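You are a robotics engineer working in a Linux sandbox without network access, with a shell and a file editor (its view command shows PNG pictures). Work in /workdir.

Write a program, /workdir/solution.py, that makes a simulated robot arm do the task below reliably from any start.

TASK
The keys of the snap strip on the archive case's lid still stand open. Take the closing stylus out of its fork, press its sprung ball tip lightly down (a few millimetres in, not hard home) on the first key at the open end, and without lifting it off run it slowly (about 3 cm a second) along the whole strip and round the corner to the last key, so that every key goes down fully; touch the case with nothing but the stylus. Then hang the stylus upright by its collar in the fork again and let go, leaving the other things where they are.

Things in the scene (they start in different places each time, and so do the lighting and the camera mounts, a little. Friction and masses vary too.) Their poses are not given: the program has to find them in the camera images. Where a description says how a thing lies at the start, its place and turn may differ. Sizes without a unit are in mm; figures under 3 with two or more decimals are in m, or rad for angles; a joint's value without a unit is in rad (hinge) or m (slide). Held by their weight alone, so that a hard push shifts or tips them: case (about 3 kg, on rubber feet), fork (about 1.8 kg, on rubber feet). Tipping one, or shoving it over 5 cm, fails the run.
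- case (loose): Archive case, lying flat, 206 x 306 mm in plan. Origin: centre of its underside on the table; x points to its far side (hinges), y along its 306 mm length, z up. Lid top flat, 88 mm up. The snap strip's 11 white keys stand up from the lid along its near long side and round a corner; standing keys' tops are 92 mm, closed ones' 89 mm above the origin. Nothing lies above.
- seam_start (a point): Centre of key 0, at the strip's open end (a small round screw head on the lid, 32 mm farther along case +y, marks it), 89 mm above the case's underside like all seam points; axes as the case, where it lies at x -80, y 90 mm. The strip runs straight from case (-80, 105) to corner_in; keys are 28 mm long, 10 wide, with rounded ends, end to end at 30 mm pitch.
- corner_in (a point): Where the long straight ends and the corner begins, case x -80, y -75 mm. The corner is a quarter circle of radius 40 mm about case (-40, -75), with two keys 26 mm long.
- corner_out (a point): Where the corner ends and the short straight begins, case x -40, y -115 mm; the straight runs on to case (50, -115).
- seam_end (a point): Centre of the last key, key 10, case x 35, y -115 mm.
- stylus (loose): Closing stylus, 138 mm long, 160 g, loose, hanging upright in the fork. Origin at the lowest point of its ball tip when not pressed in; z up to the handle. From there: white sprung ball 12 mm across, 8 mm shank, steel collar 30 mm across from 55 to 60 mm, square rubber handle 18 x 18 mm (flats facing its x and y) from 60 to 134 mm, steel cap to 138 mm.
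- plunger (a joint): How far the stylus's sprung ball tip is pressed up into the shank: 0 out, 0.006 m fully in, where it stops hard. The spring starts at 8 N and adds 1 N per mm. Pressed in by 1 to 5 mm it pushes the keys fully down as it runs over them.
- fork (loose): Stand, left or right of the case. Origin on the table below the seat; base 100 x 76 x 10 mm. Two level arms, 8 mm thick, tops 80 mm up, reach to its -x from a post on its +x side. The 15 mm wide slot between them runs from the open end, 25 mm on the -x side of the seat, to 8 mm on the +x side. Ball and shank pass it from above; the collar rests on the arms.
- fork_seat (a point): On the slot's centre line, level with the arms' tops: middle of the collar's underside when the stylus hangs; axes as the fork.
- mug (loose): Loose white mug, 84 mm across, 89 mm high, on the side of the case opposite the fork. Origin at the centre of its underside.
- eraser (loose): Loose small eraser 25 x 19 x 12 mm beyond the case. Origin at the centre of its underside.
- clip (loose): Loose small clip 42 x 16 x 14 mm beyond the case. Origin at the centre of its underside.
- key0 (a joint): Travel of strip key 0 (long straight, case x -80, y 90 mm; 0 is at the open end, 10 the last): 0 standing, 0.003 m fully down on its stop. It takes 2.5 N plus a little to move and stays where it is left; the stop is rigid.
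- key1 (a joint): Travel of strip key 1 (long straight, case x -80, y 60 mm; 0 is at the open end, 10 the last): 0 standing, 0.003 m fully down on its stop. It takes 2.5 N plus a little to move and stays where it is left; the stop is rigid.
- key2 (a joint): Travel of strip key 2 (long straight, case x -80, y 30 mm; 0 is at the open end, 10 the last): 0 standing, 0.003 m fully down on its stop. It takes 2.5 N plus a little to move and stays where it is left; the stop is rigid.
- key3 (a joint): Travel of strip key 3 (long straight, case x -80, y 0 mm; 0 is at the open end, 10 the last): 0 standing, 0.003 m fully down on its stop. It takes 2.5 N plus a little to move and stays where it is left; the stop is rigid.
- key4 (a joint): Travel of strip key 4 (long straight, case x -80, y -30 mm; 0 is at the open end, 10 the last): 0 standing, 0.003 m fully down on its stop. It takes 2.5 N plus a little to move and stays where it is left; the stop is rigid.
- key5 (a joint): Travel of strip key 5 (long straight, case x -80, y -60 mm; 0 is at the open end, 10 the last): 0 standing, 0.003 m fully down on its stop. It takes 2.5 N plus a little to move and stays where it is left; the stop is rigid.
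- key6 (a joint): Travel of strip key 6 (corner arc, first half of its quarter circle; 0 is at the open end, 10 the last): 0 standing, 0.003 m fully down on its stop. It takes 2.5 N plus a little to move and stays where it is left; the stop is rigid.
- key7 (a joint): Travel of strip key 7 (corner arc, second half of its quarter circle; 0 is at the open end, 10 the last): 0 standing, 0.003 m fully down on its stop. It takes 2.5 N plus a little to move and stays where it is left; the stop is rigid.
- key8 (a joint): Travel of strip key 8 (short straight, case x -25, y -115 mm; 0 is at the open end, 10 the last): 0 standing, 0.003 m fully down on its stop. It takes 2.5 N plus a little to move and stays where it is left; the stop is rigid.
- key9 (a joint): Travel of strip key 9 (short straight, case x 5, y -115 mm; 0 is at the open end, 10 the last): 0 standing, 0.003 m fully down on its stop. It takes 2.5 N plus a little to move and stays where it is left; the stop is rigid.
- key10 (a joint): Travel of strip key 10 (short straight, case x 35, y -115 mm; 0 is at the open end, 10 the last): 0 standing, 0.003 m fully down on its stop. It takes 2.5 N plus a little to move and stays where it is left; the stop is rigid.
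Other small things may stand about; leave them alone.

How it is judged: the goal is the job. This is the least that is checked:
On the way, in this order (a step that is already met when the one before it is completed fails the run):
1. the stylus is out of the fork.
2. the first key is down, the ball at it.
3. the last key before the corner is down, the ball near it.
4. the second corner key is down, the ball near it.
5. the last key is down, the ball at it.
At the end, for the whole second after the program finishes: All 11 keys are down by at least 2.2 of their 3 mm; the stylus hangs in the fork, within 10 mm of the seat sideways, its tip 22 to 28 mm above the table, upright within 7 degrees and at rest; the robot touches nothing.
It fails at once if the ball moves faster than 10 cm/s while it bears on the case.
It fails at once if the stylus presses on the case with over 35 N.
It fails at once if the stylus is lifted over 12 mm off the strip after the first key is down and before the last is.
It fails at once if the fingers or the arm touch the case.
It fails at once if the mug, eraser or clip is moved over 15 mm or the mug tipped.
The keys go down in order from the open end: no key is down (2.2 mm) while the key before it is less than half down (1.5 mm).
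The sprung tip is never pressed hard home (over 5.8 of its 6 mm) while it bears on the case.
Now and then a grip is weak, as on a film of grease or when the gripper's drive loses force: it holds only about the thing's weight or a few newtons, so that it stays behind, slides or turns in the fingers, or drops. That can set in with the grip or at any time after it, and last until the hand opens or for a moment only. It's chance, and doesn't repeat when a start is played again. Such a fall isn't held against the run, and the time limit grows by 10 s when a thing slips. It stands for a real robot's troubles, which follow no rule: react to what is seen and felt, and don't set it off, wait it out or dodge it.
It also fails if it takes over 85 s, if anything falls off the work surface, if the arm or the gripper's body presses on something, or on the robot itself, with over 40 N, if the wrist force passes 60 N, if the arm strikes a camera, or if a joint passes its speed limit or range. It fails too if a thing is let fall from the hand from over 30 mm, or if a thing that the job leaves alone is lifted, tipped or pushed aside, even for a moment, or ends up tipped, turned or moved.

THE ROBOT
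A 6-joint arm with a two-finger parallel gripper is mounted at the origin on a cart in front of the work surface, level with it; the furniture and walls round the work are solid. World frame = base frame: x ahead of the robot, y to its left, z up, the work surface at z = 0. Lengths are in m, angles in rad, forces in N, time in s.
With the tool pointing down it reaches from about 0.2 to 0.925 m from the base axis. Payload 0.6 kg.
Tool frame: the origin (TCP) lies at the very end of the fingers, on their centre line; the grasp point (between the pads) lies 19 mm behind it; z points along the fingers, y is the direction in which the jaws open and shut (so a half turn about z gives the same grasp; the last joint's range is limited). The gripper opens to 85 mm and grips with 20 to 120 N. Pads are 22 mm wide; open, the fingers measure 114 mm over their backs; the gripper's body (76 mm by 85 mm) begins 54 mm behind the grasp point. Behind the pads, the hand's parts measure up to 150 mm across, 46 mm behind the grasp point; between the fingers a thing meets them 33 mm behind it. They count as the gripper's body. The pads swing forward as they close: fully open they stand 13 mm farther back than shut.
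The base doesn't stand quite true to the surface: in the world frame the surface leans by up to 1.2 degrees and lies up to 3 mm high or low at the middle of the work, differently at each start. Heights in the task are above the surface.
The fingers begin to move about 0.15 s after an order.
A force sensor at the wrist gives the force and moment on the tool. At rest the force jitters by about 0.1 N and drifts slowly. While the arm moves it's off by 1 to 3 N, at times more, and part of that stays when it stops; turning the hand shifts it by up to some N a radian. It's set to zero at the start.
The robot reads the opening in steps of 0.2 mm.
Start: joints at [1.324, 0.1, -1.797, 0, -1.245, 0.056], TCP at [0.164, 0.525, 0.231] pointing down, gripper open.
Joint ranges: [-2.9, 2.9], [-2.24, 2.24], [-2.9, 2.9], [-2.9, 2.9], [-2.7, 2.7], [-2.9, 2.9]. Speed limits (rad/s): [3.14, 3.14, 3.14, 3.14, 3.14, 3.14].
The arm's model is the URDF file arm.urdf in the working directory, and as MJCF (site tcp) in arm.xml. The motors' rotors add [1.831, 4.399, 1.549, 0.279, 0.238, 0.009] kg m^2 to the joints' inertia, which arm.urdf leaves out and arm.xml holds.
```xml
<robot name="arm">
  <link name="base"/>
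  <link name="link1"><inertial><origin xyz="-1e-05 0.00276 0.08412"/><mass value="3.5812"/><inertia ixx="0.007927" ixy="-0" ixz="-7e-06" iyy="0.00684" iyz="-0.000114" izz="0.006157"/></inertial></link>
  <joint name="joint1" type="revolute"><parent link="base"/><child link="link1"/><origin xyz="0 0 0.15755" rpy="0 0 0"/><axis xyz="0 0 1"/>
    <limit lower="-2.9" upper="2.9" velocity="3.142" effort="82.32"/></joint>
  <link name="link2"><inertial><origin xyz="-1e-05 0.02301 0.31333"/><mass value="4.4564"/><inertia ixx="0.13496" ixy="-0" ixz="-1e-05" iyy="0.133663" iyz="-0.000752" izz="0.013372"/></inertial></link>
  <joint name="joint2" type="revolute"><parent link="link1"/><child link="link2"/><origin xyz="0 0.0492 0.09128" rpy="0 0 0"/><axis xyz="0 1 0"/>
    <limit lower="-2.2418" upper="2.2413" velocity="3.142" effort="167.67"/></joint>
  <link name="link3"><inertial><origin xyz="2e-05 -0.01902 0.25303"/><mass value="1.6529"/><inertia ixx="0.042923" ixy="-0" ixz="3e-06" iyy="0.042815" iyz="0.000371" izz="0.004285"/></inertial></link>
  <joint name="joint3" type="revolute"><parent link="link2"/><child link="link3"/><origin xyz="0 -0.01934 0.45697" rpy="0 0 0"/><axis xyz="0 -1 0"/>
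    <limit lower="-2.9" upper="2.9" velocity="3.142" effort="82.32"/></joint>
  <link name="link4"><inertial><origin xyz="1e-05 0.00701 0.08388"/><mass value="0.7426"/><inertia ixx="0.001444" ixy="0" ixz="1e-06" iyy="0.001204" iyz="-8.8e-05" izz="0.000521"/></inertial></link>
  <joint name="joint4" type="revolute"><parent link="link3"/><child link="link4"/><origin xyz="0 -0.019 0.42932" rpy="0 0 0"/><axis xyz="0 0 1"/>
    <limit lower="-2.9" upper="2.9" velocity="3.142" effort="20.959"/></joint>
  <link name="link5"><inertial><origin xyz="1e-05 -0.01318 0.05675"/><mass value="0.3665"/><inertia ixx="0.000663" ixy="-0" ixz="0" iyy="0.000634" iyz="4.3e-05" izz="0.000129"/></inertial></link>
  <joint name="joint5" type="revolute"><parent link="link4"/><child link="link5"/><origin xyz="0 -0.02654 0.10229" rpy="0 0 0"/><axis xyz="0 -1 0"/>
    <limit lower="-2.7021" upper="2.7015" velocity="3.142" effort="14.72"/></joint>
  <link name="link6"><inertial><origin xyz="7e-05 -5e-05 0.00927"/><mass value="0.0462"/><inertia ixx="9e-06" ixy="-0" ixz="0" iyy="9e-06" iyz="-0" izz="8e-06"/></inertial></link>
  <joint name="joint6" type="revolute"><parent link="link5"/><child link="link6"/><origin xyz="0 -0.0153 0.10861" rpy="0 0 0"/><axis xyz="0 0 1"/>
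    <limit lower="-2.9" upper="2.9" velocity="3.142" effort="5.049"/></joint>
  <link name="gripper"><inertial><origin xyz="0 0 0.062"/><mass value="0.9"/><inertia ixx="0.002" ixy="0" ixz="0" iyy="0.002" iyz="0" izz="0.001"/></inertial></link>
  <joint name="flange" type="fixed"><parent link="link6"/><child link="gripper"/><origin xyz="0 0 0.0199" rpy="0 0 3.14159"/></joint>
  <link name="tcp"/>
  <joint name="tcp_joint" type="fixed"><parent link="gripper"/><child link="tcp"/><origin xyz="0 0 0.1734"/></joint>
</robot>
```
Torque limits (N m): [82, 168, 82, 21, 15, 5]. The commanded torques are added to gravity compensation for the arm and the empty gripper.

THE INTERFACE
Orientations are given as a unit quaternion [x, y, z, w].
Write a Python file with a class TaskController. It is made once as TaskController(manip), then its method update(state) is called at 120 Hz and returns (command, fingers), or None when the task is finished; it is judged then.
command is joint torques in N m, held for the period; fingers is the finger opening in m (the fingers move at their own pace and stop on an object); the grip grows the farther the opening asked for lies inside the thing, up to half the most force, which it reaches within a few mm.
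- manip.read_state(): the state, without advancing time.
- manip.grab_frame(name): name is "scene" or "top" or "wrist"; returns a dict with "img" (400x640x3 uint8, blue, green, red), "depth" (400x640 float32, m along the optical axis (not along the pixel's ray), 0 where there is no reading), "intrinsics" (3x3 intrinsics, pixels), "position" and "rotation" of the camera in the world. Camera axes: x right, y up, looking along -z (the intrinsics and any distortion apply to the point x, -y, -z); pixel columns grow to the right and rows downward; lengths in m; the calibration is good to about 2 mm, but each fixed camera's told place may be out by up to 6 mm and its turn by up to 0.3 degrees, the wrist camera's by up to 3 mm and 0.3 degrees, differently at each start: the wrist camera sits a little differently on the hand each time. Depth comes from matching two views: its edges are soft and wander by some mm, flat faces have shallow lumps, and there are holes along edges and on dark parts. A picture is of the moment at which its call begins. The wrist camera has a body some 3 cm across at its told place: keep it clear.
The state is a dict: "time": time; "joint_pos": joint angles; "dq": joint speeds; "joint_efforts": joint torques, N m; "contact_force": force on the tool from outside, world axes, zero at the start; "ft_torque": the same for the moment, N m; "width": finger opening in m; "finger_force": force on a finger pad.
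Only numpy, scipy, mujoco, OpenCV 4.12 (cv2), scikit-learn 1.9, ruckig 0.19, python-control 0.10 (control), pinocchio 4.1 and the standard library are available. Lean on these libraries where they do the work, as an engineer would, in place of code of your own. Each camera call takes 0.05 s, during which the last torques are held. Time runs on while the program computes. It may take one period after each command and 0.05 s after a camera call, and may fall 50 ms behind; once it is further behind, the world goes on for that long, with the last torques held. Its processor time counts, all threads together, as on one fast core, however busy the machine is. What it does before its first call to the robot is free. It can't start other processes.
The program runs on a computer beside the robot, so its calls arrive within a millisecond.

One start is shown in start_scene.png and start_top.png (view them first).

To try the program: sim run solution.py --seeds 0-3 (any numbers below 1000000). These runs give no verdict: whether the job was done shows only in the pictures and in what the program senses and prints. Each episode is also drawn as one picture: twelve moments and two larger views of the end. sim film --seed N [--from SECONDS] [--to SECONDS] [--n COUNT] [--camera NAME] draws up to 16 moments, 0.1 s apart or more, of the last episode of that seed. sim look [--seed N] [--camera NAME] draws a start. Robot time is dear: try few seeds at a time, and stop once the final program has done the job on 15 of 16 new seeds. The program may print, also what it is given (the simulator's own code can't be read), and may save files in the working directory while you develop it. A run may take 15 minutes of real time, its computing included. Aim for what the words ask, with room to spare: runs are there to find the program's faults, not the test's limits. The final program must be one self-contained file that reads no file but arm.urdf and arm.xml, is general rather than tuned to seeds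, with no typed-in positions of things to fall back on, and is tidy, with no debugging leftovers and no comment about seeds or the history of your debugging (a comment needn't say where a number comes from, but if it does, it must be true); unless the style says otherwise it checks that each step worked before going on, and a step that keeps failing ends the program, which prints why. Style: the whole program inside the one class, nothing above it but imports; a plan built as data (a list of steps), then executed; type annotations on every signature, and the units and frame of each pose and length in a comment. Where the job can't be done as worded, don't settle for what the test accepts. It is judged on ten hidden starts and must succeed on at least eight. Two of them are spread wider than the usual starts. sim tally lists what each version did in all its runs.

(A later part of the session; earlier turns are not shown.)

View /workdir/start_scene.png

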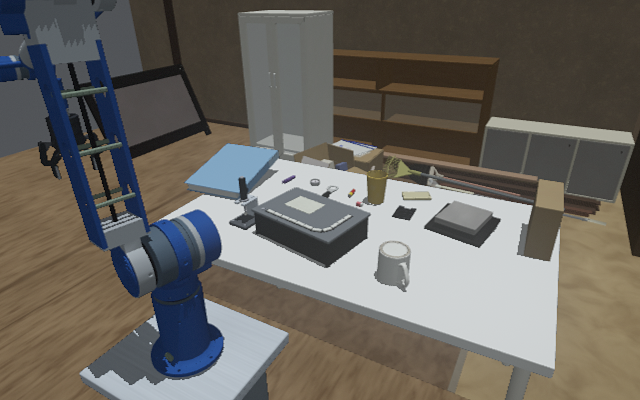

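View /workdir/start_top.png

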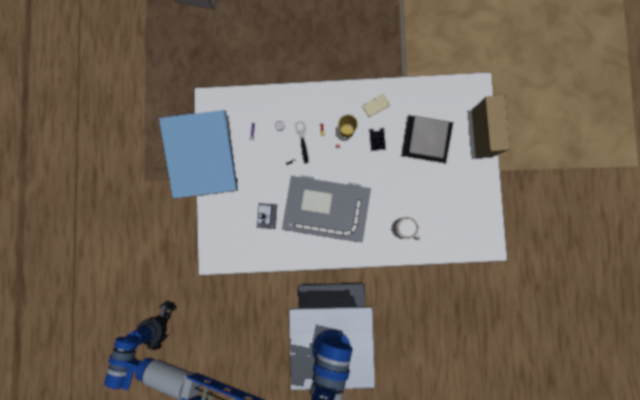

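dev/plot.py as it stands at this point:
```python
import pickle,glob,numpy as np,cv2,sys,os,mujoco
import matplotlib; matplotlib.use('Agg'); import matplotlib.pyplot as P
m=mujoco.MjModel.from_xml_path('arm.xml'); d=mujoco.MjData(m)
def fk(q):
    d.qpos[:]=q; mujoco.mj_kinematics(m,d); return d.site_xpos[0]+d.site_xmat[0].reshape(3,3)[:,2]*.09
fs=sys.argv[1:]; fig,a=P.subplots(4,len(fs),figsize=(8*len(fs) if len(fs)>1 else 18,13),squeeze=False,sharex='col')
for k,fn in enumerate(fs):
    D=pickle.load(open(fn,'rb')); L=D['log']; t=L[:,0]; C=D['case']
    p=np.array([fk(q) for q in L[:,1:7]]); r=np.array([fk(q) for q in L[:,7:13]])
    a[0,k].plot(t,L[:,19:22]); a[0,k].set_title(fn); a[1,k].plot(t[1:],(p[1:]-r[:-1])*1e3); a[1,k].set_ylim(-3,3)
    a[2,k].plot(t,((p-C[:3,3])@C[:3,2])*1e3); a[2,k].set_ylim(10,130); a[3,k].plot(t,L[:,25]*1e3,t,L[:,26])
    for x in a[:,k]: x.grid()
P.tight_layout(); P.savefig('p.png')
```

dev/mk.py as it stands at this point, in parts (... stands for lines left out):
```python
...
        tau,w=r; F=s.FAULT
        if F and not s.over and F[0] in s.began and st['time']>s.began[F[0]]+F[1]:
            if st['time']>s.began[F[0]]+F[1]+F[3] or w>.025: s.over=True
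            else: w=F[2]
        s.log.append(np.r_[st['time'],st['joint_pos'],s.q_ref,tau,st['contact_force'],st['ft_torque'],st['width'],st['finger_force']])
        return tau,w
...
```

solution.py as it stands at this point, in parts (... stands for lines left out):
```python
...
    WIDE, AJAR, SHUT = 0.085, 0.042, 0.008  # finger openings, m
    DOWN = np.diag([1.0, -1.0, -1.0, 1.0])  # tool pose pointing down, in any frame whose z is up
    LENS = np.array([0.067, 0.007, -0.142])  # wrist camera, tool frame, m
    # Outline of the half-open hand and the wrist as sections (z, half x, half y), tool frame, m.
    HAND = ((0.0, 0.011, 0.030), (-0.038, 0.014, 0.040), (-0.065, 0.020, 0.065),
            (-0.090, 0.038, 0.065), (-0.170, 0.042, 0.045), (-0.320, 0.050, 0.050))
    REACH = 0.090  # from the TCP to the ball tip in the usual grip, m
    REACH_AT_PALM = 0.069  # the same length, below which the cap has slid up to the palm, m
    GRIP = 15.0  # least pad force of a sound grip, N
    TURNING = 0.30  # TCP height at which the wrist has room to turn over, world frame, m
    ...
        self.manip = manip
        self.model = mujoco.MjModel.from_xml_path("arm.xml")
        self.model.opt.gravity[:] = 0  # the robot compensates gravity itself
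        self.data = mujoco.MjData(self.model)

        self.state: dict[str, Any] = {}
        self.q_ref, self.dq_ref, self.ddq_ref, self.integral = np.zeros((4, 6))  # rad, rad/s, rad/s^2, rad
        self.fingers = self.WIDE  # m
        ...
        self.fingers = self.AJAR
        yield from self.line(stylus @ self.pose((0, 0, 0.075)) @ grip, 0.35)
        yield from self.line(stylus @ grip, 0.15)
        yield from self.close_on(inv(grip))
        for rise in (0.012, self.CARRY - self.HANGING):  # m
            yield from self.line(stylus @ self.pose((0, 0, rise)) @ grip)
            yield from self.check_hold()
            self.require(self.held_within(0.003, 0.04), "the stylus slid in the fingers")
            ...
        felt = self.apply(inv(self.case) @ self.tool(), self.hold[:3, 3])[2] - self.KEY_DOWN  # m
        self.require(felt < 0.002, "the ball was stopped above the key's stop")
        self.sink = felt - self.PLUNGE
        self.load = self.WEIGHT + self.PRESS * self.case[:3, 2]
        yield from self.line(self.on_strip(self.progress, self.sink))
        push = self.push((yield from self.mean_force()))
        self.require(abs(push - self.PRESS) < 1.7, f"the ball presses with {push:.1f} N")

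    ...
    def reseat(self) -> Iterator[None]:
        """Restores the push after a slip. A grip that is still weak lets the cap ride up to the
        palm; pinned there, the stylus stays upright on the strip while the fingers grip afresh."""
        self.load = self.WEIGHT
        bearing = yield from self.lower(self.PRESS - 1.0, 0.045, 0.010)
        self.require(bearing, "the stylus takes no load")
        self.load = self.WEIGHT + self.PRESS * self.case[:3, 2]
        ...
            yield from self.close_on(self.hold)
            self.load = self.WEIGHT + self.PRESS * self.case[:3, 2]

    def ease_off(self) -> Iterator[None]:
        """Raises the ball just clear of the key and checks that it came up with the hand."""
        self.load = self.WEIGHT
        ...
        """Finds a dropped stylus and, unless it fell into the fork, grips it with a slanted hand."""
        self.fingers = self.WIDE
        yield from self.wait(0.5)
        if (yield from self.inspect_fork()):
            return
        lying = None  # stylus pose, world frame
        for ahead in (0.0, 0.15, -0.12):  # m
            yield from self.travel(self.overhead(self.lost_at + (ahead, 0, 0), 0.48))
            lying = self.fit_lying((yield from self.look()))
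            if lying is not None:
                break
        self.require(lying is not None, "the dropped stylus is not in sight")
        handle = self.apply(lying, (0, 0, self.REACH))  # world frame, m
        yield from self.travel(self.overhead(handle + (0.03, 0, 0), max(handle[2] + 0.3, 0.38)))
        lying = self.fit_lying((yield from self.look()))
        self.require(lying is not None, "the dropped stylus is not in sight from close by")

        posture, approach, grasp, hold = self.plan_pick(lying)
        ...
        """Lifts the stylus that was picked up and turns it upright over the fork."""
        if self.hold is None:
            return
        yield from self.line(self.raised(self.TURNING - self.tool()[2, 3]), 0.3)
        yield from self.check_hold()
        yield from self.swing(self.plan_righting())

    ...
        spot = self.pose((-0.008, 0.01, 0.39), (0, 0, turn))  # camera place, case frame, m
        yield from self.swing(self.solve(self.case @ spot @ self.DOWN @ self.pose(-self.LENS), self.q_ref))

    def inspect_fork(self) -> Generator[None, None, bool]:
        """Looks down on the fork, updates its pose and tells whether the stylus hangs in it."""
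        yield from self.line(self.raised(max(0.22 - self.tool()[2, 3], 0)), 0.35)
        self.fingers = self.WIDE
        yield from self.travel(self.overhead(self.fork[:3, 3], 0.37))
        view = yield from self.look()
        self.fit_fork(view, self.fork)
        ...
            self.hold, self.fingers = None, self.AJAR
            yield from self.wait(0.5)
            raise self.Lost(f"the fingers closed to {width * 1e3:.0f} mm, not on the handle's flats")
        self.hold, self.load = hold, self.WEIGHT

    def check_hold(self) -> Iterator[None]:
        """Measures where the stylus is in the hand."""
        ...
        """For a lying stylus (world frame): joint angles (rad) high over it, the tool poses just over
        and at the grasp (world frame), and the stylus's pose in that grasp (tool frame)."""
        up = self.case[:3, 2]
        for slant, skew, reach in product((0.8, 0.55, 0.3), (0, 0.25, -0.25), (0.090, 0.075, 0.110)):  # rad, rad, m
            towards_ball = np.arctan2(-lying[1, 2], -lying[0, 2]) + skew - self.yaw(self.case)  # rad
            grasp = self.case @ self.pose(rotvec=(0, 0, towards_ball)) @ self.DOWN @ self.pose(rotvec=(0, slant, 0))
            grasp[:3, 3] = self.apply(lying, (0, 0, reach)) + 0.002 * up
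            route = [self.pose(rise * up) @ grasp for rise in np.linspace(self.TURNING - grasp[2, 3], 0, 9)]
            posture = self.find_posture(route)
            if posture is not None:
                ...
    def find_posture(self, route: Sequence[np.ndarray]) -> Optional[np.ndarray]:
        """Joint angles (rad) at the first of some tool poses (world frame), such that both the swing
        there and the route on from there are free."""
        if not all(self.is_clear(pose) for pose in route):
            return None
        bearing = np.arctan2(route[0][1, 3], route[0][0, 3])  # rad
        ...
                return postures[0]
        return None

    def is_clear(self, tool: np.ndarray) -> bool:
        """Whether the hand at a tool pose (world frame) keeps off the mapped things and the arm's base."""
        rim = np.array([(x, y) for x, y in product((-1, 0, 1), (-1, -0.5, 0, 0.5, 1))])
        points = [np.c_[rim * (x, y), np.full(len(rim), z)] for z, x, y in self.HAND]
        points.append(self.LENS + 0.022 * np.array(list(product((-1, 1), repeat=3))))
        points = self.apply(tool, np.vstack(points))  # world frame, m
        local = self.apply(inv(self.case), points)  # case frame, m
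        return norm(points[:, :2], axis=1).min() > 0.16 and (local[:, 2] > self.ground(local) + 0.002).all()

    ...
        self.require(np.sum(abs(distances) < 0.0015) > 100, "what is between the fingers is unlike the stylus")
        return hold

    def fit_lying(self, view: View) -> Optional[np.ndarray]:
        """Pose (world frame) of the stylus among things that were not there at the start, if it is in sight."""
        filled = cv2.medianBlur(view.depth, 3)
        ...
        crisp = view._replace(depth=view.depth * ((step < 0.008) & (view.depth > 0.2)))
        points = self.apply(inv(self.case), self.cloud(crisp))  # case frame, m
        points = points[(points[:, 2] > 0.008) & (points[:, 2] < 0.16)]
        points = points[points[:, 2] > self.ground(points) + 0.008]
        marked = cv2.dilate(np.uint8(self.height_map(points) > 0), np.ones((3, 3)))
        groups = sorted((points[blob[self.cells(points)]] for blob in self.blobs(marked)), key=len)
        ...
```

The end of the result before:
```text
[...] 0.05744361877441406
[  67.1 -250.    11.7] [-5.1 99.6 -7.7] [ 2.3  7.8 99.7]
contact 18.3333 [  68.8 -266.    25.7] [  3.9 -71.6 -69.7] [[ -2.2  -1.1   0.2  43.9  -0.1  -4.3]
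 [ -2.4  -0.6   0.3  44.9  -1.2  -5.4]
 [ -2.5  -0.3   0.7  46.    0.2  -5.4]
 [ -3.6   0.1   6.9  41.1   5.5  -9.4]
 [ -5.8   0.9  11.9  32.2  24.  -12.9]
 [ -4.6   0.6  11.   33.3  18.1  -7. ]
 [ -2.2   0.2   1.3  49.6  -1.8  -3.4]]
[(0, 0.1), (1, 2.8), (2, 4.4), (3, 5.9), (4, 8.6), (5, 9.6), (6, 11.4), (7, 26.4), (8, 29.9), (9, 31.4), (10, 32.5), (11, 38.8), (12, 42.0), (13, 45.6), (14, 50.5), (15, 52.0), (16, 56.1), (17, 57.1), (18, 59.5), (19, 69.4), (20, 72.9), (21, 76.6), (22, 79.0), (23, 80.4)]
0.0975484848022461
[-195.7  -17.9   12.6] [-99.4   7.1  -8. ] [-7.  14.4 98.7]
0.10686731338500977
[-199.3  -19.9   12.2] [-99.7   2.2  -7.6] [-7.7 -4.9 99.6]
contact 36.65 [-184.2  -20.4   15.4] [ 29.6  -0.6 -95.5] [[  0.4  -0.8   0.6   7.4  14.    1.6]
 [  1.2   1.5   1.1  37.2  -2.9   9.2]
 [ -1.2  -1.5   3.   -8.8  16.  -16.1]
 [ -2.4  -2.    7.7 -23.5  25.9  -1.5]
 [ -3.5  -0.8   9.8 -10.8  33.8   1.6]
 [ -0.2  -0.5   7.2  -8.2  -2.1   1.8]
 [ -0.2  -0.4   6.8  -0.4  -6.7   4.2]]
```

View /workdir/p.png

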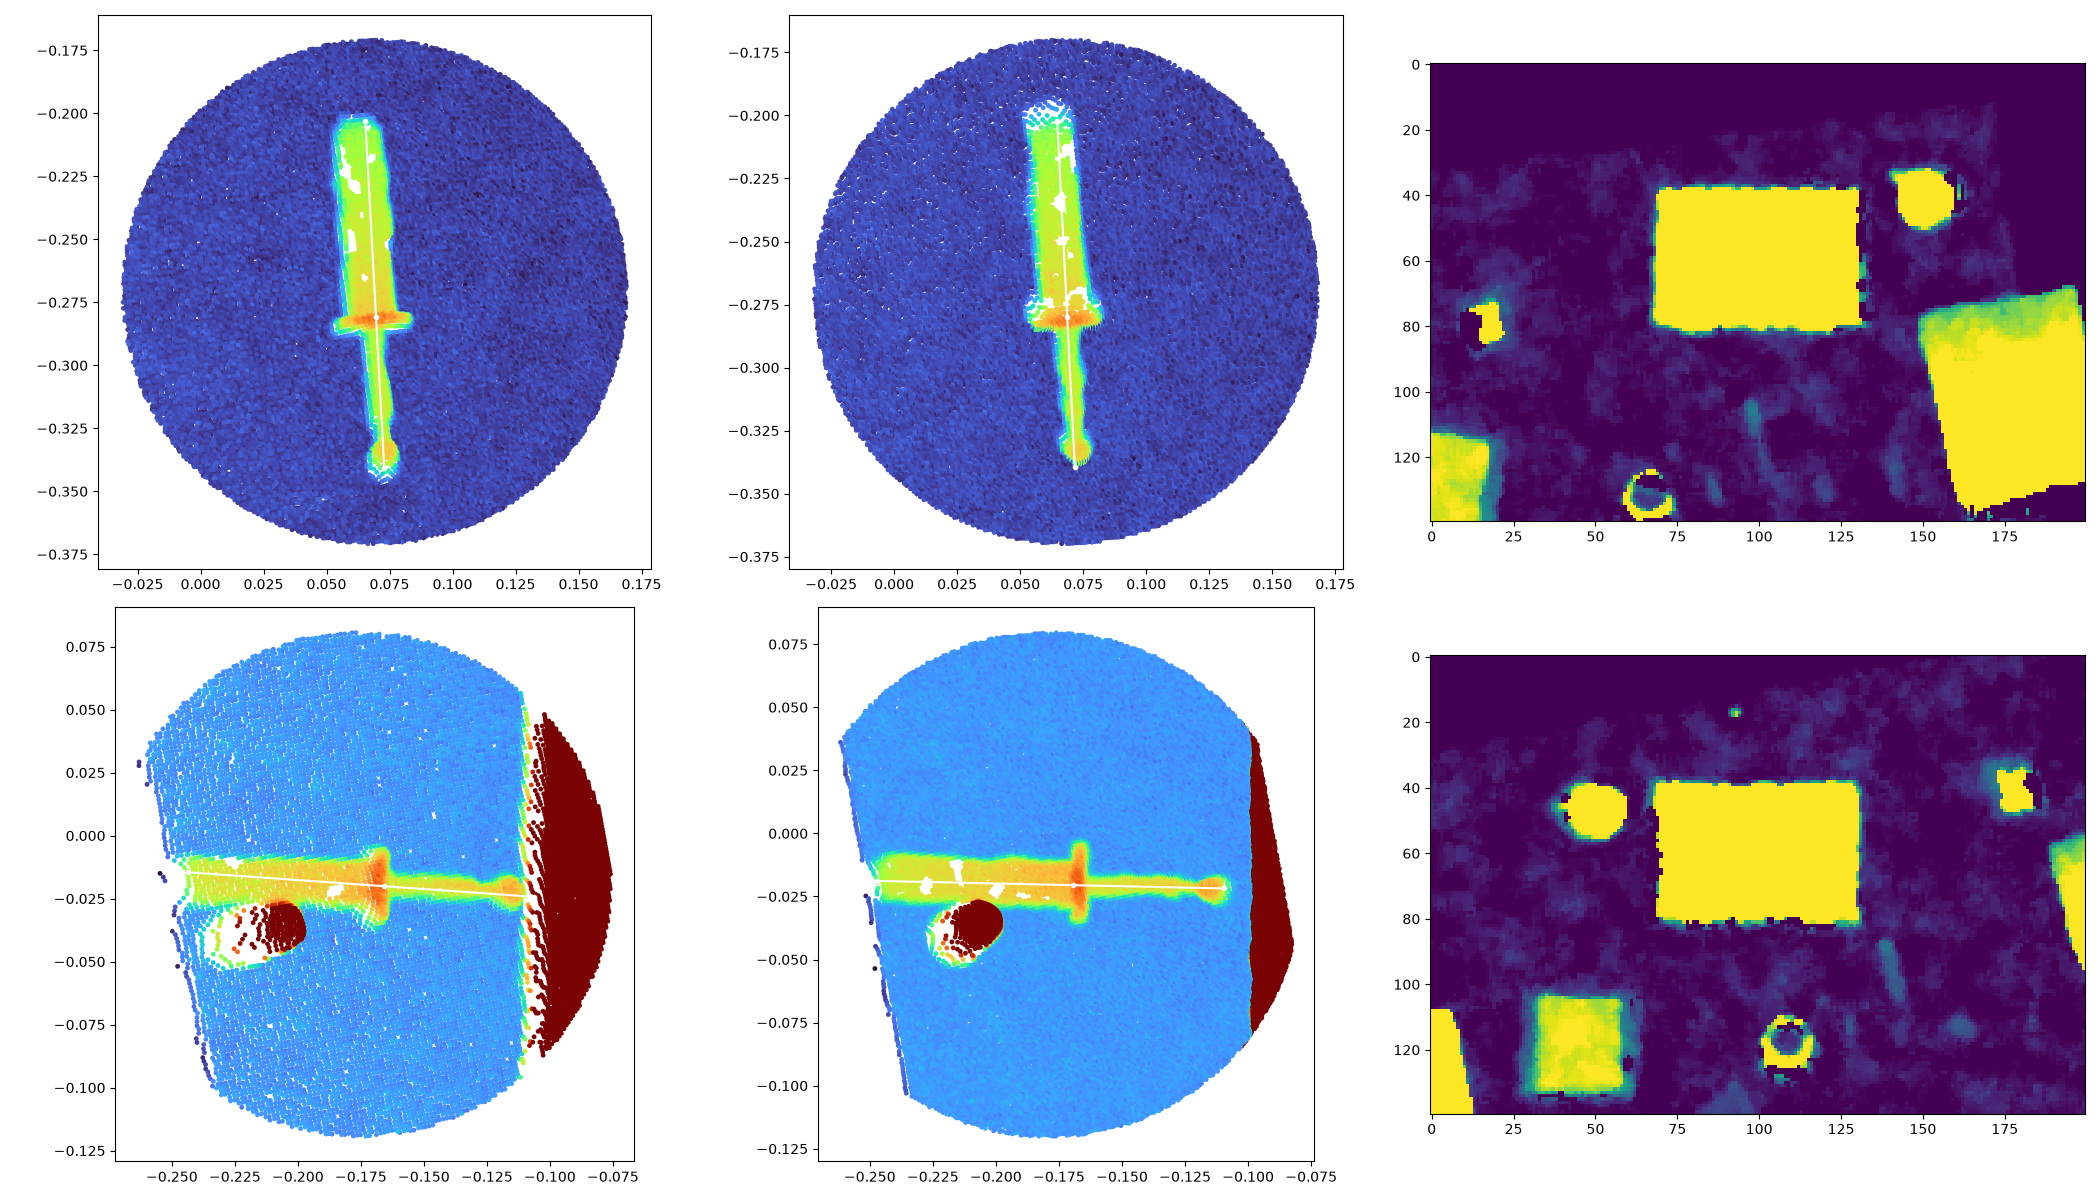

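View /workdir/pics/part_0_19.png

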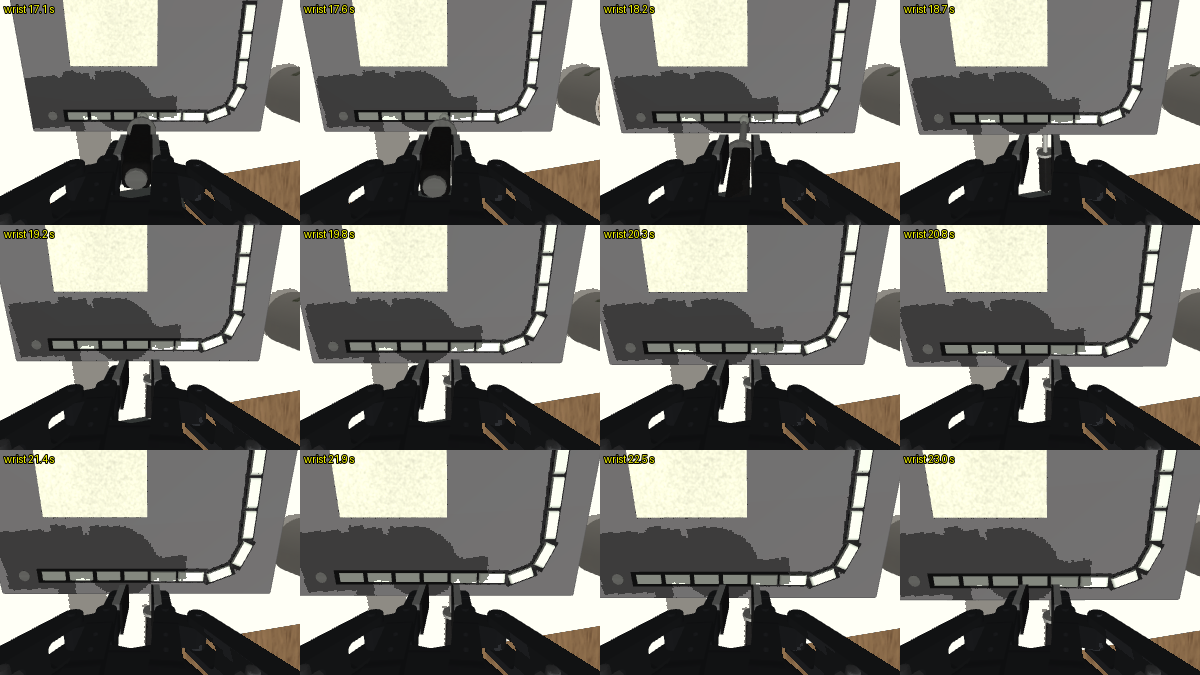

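```bash
cd /workdir; python - <<'E'
s=open('solution.py').read()
def rep(a,b):
    global s
    assert s.count(a)==1,a
    s=s.replace(a,b)
def between(a,b,new):
    global s
    i=s.index(a); j=s.index(b,i); s=s[:i]+new+s[j:]
between("    # Outline of the half-open","    REACH = ",'''    # Outline of the half-open hand and the wrist as sections (-z, half x, half y), tool frame, m.
    HAND = np.array([(0.0, 0.011, 0.031), (0.038, 0.015, 0.042), (0.065, 0.020, 0.068),
                     (0.073, 0.039, 0.068), (0.110, 0.039, 0.060), (0.170, 0.044, 0.046),
                     (0.320, 0.055, 0.055)])
''')
rep("    REACH_AT_PALM = 0.069  # the same length, below which the cap has slid up to the palm, m",
    "    REACH_AT_PALM = 0.066  # the same length when the cap has slid up to the palm, m")
between("        self.load = self.WEIGHT\n        bearing =","    def ease_off",'''        self.load = self.WEIGHT
        room = self.apply(inv(self.case), self.tool()[:3, 3])[2] - self.KEY_DOWN - self.REACH_AT_PALM  # m
        pinned = yield from self.lower(self.PRESS - 1.0, room + 0.004, 0.015)
        self.load = self.WEIGHT + pinned * (self.PRESS - 1.0) * self.case[:3, 2]
        yield from self.check_hold()
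        if not pinned or self.hold[2, 3] < self.REACH_AT_PALM + 0.003:
            self.fingers = self.AJAR
            yield from self.wait(0.2 if pinned else 0.07)  # a stylus that is not pinned soon topples
            yield from self.close_on(self.hold)

''')
rep('''        self.hold, self.load = hold, self.WEIGHT
''','''        self.hold = hold
''')
rep('''        yield from self.close_on(inv(grip))
''','''        yield from self.close_on(inv(grip))
        self.load = self.WEIGHT
''')
rep('''            return
        yield from self.line(self.raised(self.TURNING''','''            return
        self.load = self.WEIGHT
        yield from self.line(self.raised(self.TURNING''')
rep('''        if (yield from self.inspect_fork()):
            return
        lying''','''        yield from self.rise_clear()
        if norm(self.lost_at[:2] - self.fork[:2, 3]) < 0.12 and (yield from self.inspect_fork()):
            return
        lying''')
rep('''            lying = self.fit_lying((yield from self.look()))
            if''','''            lying = self.fit_lying(self.standing_points((yield from self.look())))
            if''')
rep('''        lying = self.fit_lying((yield from self.look()))
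        self.require(lying is not None, "the dropped stylus is not in sight from close by")
''','''        points = self.standing_points((yield from self.look()))  # case frame, m
        lying = self.fit_lying(points)
        self.require(lying is not None, "the dropped stylus is not in sight from close by")
        others = points[self.stylus_distance(self.apply(inv(lying) @ self.case, points)) > 0.012]
        self.skyline = np.maximum(self.skyline, self.height_map(others))
''')
rep('''    def inspect_fork(self)''','''    def rise_clear(self) -> Iterator[None]:
        """Raises the hand, if need be, until it can pass over the hanging stylus."""
        yield from self.line(self.raised(max(0.22 - self.tool()[2, 3], 0)), 0.35)

    def inspect_fork(self)''')
rep('''        yield from self.line(self.raised(max(0.22 - self.tool()[2, 3], 0)), 0.35)
        self.fingers = self.WIDE
''','''        yield from self.rise_clear()
        self.fingers = self.WIDE
''')
between("    def fit_lying(","        points = points[points[:, 2] > self.ground",'''    def standing_points(self, view: View) -> np.ndarray:
        """Points (case frame, m) on the things on the table, without the hand and the depth's soft edges."""
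        step = cv2.morphologyEx(cv2.medianBlur(view.depth, 3), cv2.MORPH_GRADIENT, np.ones((3, 3)))  # m
        crisp = view._replace(depth=view.depth * ((step < 0.008) & (view.depth > 0.2)))
        points = self.apply(inv(self.case), self.cloud(crisp))
        return points[(points[:, 2] > 0.008) & (points[:, 2] < 0.16)]

    def fit_lying(self, points: np.ndarray) -> Optional[np.ndarray]:
        """Stylus pose (world frame) among those points (case frame, m) that the map lacks, if it is there."""
''')
between("        rim = np.array([(x, y)","        local = self.apply(inv(self.case), points)",'''        points = self.apply(tool, self.hull)  # world frame, m
''')
rep('''    def is_clear(self''','''    def hand_hull(self) -> np.ndarray:
        """Points (tool frame, m) that cover the hand, the wrist and the wrist camera closely."""
        rim = np.array([place for place in product(np.linspace(-1, 1, 7), np.linspace(-1, 1, 13))
                        if 1 in np.abs(place)])
        sections = [np.c_[rim * [np.interp(back, self.HAND[:, 0], half) for half in self.HAND.T[1:]],
                          np.full(len(rim), -back)] for back in np.arange(0, self.HAND[-1, 0], 0.008)]
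        camera = self.LENS + np.array(list(product(np.linspace(-0.022, 0.022, 5), repeat=3)))
        return np.vstack([*sections, camera])

    def is_clear(self''')
rep('''        self.data = mujoco.MjData(self.model)
''','''        self.data = mujoco.MjData(self.model)
        self.hull = self.hand_hull()  # tool frame, m
''')
rep('''        for slant, skew, reach in product((0.8, 0.55, 0.3), (0, 0.25, -0.25), (0.090, 0.075, 0.110)):  # rad, rad, m''',
'''        for skew, slant, reach in product((0, 0.25, -0.25), (0.8, 0.55, 0.3), (0.090, 0.080, 0.110)):  # rad, rad, m''')
rep("        if not all(self.is_clear(pose) for pose in route):","        if not all(self.is_clear(pose) for pose in route[::-1]):")
rep('''            route = [self.pose(rise * up) @ grasp for rise in np.linspace(self.TURNING - grasp[2, 3], 0, 9)]''',
'''            route = [self.pose(rise * up) @ grasp for rise in np.linspace(self.TURNING - grasp[2, 3], 0, 9)]''')
open('solution.py','w').write(s)
m=open('dev/mk.py').read()
m=m.replace("else: w=F[2]","""elif F[2]==0: w=.021
            else:
                if not hasattr(s,'ww'): s.ww=st['width']+.00125; s.t0=st['time']
                if st['time']>s.t0+.2 and st['width']>.0175: s.ww+=np.clip(st['finger_force']-F[2],-3,3)*6e-7
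                w=s.ww""")
open('dev/mk.py','w').write(m)
E
python dev/mk.py wstroke stroke 3.2 3 99; python dev/mk.py drop carry 0.4 0 0.4;  python dev/mk.py wpress press 0.3 4 99
(sim run dev/t_wstroke.py --seeds 19; sim run dev/t_drop.py --seeds 7; sim run dev/t_wpress.py --seeds 21); python dev/plot.py $(ls -tr data/*.pkl | tail -3)
```

View /workdir/p.png

```text
seed 19: ran (21.3 s)
  peaks (forces smoothed over 0.04 s; joint_speed as a share of its limit): {'wrist_N': 10.93, 'joint_speed': 0.65}
  printed:
    17.4 s, stroke: the grip has lost its force
    19.2 s, reseat: the wrist camera sees nothing between the fingers
    19.5 s, reseat: the wrist camera sees nothing between the fingers
    19.7 s, reseat: the wrist camera sees nothing between the fingers
    19.9 s, reseat: the wrist camera sees nothing between the fingers
    Giving up: reseat failed 4 times, last because the wrist camera sees nothing between the fingers.
    data/wstroke_215016435.pkl survey@0.0 locate_case@0.1 locate_fork@4.4 take@5.8 [-0.1 90.2 -0.1] [0.2 90.1 -0.2] carry@9.5 [0.2 90.0 -0.2] press@11.3 stroke@14.0 reseat@17.4 reseat@19.3 reseat@19.6 reseat@19.8
seed 19 drawn, picture: /workdir/pics/film_23_19.png
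1 run
seed 7: ran (65.5 s, 0.25 s of it while the program computed)
  peaks (forces smoothed over 0.04 s; joint_speed as a share of its limit): {'wrist_N': 11.04, 'joint_speed': 0.65}
  printed:
    10.1 s, carry: the stylus has left the fingers
    Keys down by (mm): 0.1 0.1 0.1 -0.1 -0.1 -0.0 -0.1 -0.0 -0.1 -0.2 0.0
    31.6 s, check_keys: keys [0, 1, 2, 3, 4, 5, 6, 7, 8, 9, 10] are not down
    Keys down by (mm): 2.9 2.8 3.1 2.9 3.1 3.2 3.3 3.1 3.0 3.0 3.1
    Done at 64.0 s: all keys are down and the stylus hangs in the fork.
    data/drop_215140238.pkl survey@0.0 locate_case@0.1 locate_fork@3.8 take@5.4 [-0.2 89.4 -0.0] [-0.3 89.4 0.0] carry@9.1 pick_up@10.3 set_upright@18.0 [69.9 37.6 -62.7] hang@21.9 [70.4 37.7 -62.8] [69.9 37.8 -62.6] check_hang@27.8 check_keys@30.0 take@31.8 [-0.1 89.5 -0.1] [-0.5 89.5 0.1] carry@37.2 [-0.4 89.4 -0.0] press@40.4 stroke@42.9 ease_off@53.5 [-0.8 89.4 0.2] hang@54.0 [-0.5 89.4 0.1] [0.4 89.5 -0.4] check_hang@61.4 check_keys@62.5
seed 7 drawn, picture: /workdir/pics/film_24_7.png
1 run
seed 21: ran (23.25 s)
  peaks (forces smoothed over 0.04 s; joint_speed as a share of its limit): {'wrist_N': 4.04, 'joint_speed': 0.65}
  printed:
    8.0 s, take: the stylus slid in the fingers
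    19.3 s, press: the ball met no resistance at the key's stop
    21.3 s, reseat: the wrist camera sees nothing between the fingers
    21.5 s, reseat: the wrist camera sees nothing between the fingers
    21.7 s, reseat: the wrist camera sees nothing between the fingers
    21.9 s, reseat: the wrist camera sees nothing between the fingers
    Giving up: reseat failed 4 times, last because the wrist camera sees nothing between the fingers.
    data/wpress_215196717.pkl survey@0.0 locate_case@0.1 locate_fork@4.0 take@5.3 [1.2 102.6 -0.7] hang@8.1 [0.4 101.9 -0.4] check_hang@10.0 take@10.7 [-0.1 90.7 0.1] [-0.5 90.7 0.3] carry@14.5 [-0.0 90.7 0.1] press@17.0 reseat@19.3 reseat@21.3 reseat@21.5 reseat@21.8
seed 21 drawn, picture: /workdir/pics/film_25_21.png
1 run
```

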